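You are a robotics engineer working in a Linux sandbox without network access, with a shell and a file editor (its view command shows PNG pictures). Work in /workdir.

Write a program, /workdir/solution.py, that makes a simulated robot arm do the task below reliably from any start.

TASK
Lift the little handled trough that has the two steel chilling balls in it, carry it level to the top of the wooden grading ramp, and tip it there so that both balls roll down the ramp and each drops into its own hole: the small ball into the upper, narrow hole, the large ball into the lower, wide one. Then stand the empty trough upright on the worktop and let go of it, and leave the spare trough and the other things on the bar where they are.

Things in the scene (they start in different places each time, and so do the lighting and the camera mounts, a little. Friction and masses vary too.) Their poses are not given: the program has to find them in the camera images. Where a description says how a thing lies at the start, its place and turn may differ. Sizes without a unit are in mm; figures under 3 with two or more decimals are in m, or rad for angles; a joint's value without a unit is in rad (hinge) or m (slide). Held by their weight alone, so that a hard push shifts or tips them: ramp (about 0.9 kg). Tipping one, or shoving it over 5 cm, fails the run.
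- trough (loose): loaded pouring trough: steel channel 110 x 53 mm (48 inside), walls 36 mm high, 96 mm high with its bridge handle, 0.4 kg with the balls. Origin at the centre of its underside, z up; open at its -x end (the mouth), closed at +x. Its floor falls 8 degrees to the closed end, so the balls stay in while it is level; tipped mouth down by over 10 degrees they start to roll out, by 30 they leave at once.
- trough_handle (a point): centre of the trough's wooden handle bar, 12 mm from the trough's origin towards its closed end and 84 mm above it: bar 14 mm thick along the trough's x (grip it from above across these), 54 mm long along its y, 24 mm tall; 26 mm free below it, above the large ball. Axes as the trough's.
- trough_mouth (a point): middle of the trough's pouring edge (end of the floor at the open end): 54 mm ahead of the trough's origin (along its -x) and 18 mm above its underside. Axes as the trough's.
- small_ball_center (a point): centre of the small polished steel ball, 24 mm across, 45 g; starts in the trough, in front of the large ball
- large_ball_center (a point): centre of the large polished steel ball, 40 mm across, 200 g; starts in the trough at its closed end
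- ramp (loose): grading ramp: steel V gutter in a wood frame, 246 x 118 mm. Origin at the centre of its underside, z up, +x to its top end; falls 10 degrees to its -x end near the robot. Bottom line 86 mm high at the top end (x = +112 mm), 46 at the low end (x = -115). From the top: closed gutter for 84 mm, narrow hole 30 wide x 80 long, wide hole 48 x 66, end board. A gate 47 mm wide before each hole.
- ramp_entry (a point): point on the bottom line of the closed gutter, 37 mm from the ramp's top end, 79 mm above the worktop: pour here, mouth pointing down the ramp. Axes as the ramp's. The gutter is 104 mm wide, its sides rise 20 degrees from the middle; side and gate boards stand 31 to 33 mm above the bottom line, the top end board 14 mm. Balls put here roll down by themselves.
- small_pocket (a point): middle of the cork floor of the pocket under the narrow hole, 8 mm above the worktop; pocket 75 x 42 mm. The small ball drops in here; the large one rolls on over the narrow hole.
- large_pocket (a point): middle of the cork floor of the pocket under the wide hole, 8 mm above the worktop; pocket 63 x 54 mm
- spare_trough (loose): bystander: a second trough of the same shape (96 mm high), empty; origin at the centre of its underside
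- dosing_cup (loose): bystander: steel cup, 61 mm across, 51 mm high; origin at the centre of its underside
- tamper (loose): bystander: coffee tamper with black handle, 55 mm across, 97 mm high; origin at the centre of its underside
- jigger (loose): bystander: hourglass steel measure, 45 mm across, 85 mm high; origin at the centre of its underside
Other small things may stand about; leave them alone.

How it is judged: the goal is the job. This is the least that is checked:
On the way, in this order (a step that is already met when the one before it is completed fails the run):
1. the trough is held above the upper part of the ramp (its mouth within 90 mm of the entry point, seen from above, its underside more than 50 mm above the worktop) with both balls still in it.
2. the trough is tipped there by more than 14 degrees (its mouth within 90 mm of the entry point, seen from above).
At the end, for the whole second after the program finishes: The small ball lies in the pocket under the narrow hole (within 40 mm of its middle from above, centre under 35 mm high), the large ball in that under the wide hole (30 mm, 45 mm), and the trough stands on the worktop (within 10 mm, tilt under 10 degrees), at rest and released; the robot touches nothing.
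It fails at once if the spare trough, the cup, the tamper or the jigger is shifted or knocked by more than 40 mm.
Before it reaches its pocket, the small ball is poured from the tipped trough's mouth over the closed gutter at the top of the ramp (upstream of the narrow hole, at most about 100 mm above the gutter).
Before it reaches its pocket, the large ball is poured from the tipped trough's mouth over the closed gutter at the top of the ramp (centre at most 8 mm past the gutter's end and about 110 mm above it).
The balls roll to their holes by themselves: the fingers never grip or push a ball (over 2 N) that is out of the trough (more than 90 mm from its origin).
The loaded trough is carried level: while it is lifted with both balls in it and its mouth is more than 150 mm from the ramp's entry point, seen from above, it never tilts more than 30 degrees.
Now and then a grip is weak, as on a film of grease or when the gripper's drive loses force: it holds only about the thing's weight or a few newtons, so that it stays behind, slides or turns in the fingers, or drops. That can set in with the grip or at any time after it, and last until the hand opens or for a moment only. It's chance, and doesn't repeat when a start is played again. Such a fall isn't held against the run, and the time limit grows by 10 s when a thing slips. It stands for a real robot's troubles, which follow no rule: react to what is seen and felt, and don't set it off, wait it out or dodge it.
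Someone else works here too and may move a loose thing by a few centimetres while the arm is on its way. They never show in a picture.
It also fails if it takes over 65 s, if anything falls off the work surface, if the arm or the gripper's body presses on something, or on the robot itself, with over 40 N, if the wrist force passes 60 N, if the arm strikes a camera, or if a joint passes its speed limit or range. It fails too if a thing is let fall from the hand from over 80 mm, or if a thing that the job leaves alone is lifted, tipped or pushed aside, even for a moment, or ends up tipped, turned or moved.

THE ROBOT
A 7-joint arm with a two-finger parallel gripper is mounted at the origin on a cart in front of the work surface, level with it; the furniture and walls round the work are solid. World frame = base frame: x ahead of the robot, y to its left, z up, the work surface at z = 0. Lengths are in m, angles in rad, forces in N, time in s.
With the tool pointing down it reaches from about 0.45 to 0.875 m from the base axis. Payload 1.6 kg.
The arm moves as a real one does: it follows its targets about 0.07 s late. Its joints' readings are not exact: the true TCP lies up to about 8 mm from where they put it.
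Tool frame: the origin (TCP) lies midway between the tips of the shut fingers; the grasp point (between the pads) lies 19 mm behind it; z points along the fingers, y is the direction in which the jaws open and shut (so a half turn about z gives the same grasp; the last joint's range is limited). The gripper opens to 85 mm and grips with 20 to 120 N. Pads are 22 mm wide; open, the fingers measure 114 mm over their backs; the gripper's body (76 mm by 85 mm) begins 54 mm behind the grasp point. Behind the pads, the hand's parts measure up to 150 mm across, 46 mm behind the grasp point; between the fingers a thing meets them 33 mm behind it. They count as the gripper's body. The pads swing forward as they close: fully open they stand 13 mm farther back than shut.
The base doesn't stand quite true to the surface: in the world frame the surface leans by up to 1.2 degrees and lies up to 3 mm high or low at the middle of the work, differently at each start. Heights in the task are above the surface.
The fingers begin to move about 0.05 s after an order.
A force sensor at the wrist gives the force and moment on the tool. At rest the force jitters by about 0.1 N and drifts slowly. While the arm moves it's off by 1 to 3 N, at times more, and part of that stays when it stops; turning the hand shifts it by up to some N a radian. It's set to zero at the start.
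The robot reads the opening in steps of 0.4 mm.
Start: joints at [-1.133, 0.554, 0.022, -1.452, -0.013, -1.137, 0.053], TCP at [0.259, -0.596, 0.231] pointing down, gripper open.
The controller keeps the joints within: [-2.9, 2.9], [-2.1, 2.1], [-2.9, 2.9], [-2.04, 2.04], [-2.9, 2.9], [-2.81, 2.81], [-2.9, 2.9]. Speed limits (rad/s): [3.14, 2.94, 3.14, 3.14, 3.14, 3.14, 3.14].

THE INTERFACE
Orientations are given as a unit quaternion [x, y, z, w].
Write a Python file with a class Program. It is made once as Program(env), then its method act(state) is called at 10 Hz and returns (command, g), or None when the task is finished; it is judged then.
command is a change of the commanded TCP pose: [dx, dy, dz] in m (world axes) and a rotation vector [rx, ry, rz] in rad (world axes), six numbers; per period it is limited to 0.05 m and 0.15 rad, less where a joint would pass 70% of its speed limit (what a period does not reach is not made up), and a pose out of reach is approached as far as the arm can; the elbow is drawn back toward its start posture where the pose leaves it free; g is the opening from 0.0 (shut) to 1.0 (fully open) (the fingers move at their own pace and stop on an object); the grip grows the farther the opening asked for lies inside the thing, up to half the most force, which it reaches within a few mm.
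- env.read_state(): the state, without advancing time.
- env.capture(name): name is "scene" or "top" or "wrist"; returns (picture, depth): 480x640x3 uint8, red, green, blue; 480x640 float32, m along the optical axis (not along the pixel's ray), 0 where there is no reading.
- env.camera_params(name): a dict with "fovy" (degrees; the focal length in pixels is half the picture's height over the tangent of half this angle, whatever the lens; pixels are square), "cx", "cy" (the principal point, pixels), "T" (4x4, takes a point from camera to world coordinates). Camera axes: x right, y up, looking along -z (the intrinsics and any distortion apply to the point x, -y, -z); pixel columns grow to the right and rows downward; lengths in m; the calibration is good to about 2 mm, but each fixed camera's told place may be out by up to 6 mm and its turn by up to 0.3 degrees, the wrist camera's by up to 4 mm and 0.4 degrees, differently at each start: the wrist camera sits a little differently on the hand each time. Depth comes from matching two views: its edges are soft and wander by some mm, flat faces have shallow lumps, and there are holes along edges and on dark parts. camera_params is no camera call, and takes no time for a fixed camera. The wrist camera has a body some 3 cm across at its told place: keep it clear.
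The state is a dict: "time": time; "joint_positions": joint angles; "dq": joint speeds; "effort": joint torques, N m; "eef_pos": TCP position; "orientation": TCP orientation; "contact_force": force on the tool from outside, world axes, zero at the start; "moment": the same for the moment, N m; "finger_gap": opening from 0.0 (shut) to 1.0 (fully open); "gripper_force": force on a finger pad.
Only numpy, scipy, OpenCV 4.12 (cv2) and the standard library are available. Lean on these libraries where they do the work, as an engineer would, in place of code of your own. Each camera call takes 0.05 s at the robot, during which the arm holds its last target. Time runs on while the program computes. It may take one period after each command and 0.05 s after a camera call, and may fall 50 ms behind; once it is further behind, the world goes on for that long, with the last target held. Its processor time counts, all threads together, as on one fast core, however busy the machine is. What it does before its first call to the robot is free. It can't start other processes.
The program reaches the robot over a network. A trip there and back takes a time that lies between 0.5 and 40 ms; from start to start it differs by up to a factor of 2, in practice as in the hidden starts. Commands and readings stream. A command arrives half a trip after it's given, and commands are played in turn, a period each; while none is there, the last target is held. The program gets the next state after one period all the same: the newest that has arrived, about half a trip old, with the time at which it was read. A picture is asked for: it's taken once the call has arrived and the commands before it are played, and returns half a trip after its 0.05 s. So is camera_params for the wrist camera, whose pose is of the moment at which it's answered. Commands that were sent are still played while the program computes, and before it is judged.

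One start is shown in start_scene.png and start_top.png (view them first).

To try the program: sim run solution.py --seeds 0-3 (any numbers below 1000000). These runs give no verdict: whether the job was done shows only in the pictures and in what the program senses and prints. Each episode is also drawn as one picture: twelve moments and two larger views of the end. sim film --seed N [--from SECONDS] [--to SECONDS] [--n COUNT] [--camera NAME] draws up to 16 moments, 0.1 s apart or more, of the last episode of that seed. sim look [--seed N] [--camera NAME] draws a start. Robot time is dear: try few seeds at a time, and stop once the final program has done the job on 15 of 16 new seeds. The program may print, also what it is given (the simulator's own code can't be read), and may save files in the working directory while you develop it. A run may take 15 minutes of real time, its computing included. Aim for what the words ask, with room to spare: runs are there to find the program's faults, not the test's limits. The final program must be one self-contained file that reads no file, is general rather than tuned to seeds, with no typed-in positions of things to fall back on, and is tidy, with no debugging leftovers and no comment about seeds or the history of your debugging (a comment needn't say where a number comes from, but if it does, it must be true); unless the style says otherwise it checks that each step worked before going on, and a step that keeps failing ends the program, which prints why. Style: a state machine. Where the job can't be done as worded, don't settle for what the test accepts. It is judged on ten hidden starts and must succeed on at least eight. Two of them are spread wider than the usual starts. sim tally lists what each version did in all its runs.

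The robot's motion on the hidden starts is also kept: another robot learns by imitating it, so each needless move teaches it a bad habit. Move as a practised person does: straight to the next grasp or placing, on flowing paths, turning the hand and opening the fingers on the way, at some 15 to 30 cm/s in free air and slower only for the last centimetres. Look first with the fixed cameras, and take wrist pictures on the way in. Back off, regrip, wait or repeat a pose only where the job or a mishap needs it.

View /workdir/start_scene.png

View /workdir/start_top.png

```bash
cd /workdir; ls -la; sim --help; sim run --help; sim look --help; sim film --help; python3 -V; nproc
```

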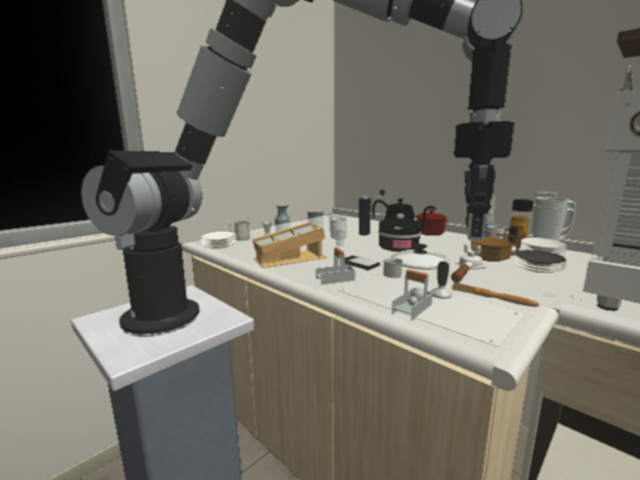

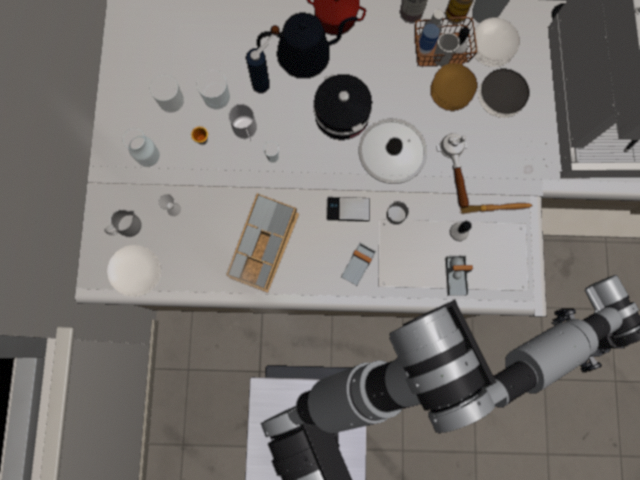

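```text
total 752
drwxr-xr-x  3 agent agent   4096 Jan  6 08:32 .
drwxr-xr-x 23 root  root    4096 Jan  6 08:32 ..
drwxr-xr-x  2 agent agent   4096 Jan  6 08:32 pics
-rw-r--r--  1 agent agent 366790 Jan  1  1970 start_scene.png
-rw-r--r--  1 agent agent 388468 Jan  1  1970 start_top.png
usage: sim [-h] {run,look,film,tally} ...

positional arguments:
  {run,look,film,tally}

options:
  -h, --help            show this help message and exit
usage: sim run [-h] [--seeds SEEDS] [--film] program

positional arguments:
  program

options:
  -h, --help     show this help message and exit
  --seeds SEEDS
  --film
usage: sim look [-h] [--seed SEED] [--camera CAMERA]

options:
  -h, --help       show this help message and exit
  --seed SEED
  --camera CAMERA
usage: sim film [-h] [--seed SEED] [--from START] [--to STOP] [--n N]
                [--camera CAMERA]

options:
  -h, --help       show this help message and exit
  --seed SEED
  --from START
  --to STOP
  --n N
  --camera CAMERA
Python 3.13.15
4
```

```bash
cd /workdir; mkdir -p data; cat > dump.py <<'E'
import numpy as np, pickle, time
class Program:
    def __init__(s, env): s.env=env
    def act(s, st):
        d={'st':st}
        for n in ('top','scene','wrist'):
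            d[n]=s.env.capture(n)+(s.env.camera_params(n),)
        print(st); print({n:d[n][2] for n in ('top','scene','wrist')})
        pickle.dump(d,open('/workdir/data/start_%d.pkl'%(time.time()*1000),'wb'))
        return None
E
sim run dump.py --seeds 0-1; ls data pics; for s in 2 3 4 5; do sim look --seed $s --camera top; done; sim tally
```

```text
seed 0: ran (1.46 s)
  peaks (forces smoothed over 0.04 s; joint_speed as a share of its limit): {'wrist_N': 0.04, 'joint_speed': 0.0}
  printed:
    {'time': 0.0, 'joint_positions': array([-1.13280275,  0.55436055,  0.02249311, -1.45153137, -0.01292174,
           -1.13661111,  0.05282704]), 'dq': array([-0.00101468, -0.00056041, -0.00061494, -0.00047101,  0.00047841,
            0.00258502,  0.00028349]), 'effort': array([-2.75823030e-01, -4.05888354e+01, -1.67807917e+00,  1.44413375e+01,
           -5.44460724e-01,  2.69460693e-02,  1.76387130e-02]), 'eef_pos': array([ 0.25903129, -0.59610118,  0.23082494]), 'orientation': array([ 8.36220671e-01, -5.48392961e-01, -2.99781444e-04, -2.44843375e-04]), 'contact_force': array([0., 0., 0.]), 'moment': array([-0.00235018, -0.00152018, -0.00353504]), 'gripper_force': 0.0, 'finger_gap': 0.9982201405152225}
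    {'top': {'fovy': 45.21707546700861, 'cx': 320.55259101082817, 'cy': 242.35422961522423, 'T': array([[ 2.56974879e-03,  9.80932402e-01, -1.94332237e-01,
             2.30240529e-01],
           [-9.99957219e-01,  7.93862998e-04, -9.21572735e-03,
            -2.34859531e-02],
           [-8.88573240e-03,  1.94347605e-01,  9.80892477e-01,
             1.61302208e+00],
           [ 0.00000000e+00,  0.00000000e+00,  0.00000000e+00,
             1.00000000e+00]])}, 'scene': {'fovy': 70.48896523282714, 'cx': 322.0902125145648, 'cy': 239.42966975366326, 'T': array([[ 0.7023258 ,  0.19310406, -0.6851637 , -0.25927428],
           [-0.710735  ,  0.13623248, -0.69014235, -0.81535188],
           [-0.03992775,  0.9716746 ,  0.2329254 ,  0.34267309],
           [ 0.        ,  0.        ,  0.        ,  1.        ]])}, 'wrist': {'fovy': 50.96745096953082, 'cx': 322.0343104440762, 'cy': 245.88934543103423, 'T': array([[-0.91697002,  0.37995546,  0.12165452,  0.30783948],
           [-0.39895446, -0.87417162, -0.2768742 , -0.65902753],
           [ 0.00114707, -0.30241995,  0.9531741 ,  0.37431558],
           [ 0.        ,  0.        ,  0.        ,  1.        ]])}}
seed 1: ran (1.46 s)
  peaks (forces smoothed over 0.04 s; joint_speed as a share of its limit): {'wrist_N': 0.01, 'joint_speed': 0.0}
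  printed:
    {'time': 0.0, 'joint_positions': array([-1.13282472,  0.55372268,  0.02245772, -1.45255473, -0.01292207,
           -1.13656358,  0.05279287]), 'dq': array([-1.08417582e-03,  4.91586868e-05,  1.09679865e-03,  8.64257994e-04,
            5.87082485e-04,  3.69976409e-04,  1.73063581e-04]), 'effort': array([ 5.78998548e-01, -4.51455571e+01, -1.38281150e+00,  1.28150508e+01,
           -4.90232732e-01,  2.62157705e-02,  1.73415072e-02]), 'eef_pos': array([ 0.25880396, -0.59570859,  0.23085396]), 'orientation': array([ 8.36219045e-01, -5.48395298e-01, -4.53300933e-04, -3.17572028e-04]), 'contact_force': array([0., 0., 0.]), 'moment': array([ 0.00348841, -0.00798133,  0.00236136]), 'gripper_force': 0.0, 'finger_gap': 0.9982201405152225}
    {'top': {'fovy': 45.21707546700861, 'cx': 320.55259101082817, 'cy': 242.35422961522423, 'T': array([[-0.01898865,  0.98725368, -0.15801775,  0.25608658],
           [-0.99981451, -0.01824055,  0.0061833 , -0.01446062],
           [ 0.00322215,  0.15810585,  0.98741691,  1.61016598],
           [ 0.        ,  0.        ,  0.        ,  1.        ]])}, 'scene': {'fovy': 70.48896523282714, 'cx': 322.0902125145648, 'cy': 239.42966975366326, 'T': array([[ 0.70335403,  0.19187683, -0.68445335, -0.23729554],
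           [-0.71068932,  0.17001016, -0.68265455, -0.79271454],
           [-0.01462157,  0.96658152,  0.25594215,  0.36453812],
           [ 0.        ,  0.        ,  0.        ,  1.        ]])}, 'wrist': {'fovy': 50.96745096953082, 'cx': 322.0343104440762, 'cy': 245.88934543103423, 'T': array([[-0.91698368,  0.37986932,  0.12182046,  0.30762825],
           [-0.39892294, -0.87408702, -0.27718654, -0.65867179],
           [ 0.00118702, -0.30277251,  0.95306212,  0.37432232],
           [ 0.        ,  0.        ,  0.        ,  1.        ]])}}
2 run
data:
start_1799224443705.pkl
start_1799224443719.pkl

pics:
picture: /workdir/pics/look_1.png
picture: /workdir/pics/look_2.png
picture: /workdir/pics/look_3.png
picture: /workdir/pics/look_4.png
version 1, dump.py: 2 runs, on seeds 0-1; peak wrist force 0 N, highest fall 0 mm, largest shift of a thing to be left alone 0 mm
The program as it stands hasn't run.
```

```bash
cd /workdir; cat > v.py <<'E'
import cv2,numpy as np,pickle,glob
im=[cv2.imread(f'pics/look_{i}.png') for i in range(1,5)]
cv2.imwrite('pics/a.png',np.vstack([np.hstack(im[:2]),np.hstack(im[2:])]))
rows=[]
for f in sorted(glob.glob('data/start*')):
    d=pickle.load(open(f,'rb'))
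    rgb,dep,c=d['top']; T=c['T']; fl=240/np.tan(np.radians(c['fovy']/2))
    v,u=np.mgrid[:480,:640]
    P=np.stack([(u-c['cx'])/fl*dep,-(v-c['cy'])/fl*dep,-dep],-1)@T[:3,:3].T+T[:3,3]
    h=cv2.applyColorMap(np.clip((P[...,2]+.02)/.14*255,0,255).astype('u1'),cv2.COLORMAP_TURBO); h[dep==0]=0
    rows+= [cv2.resize(x[160:330,100:560],None,fx=3,fy=3,interpolation=cv2.INTER_NEAREST) for x in (rgb[...,::-1],h)]
cv2.imwrite('pics/b.png',np.vstack(rows))
E
python3 v.py
```

View /workdir/pics/a.png

View /workdir/pics/b.png

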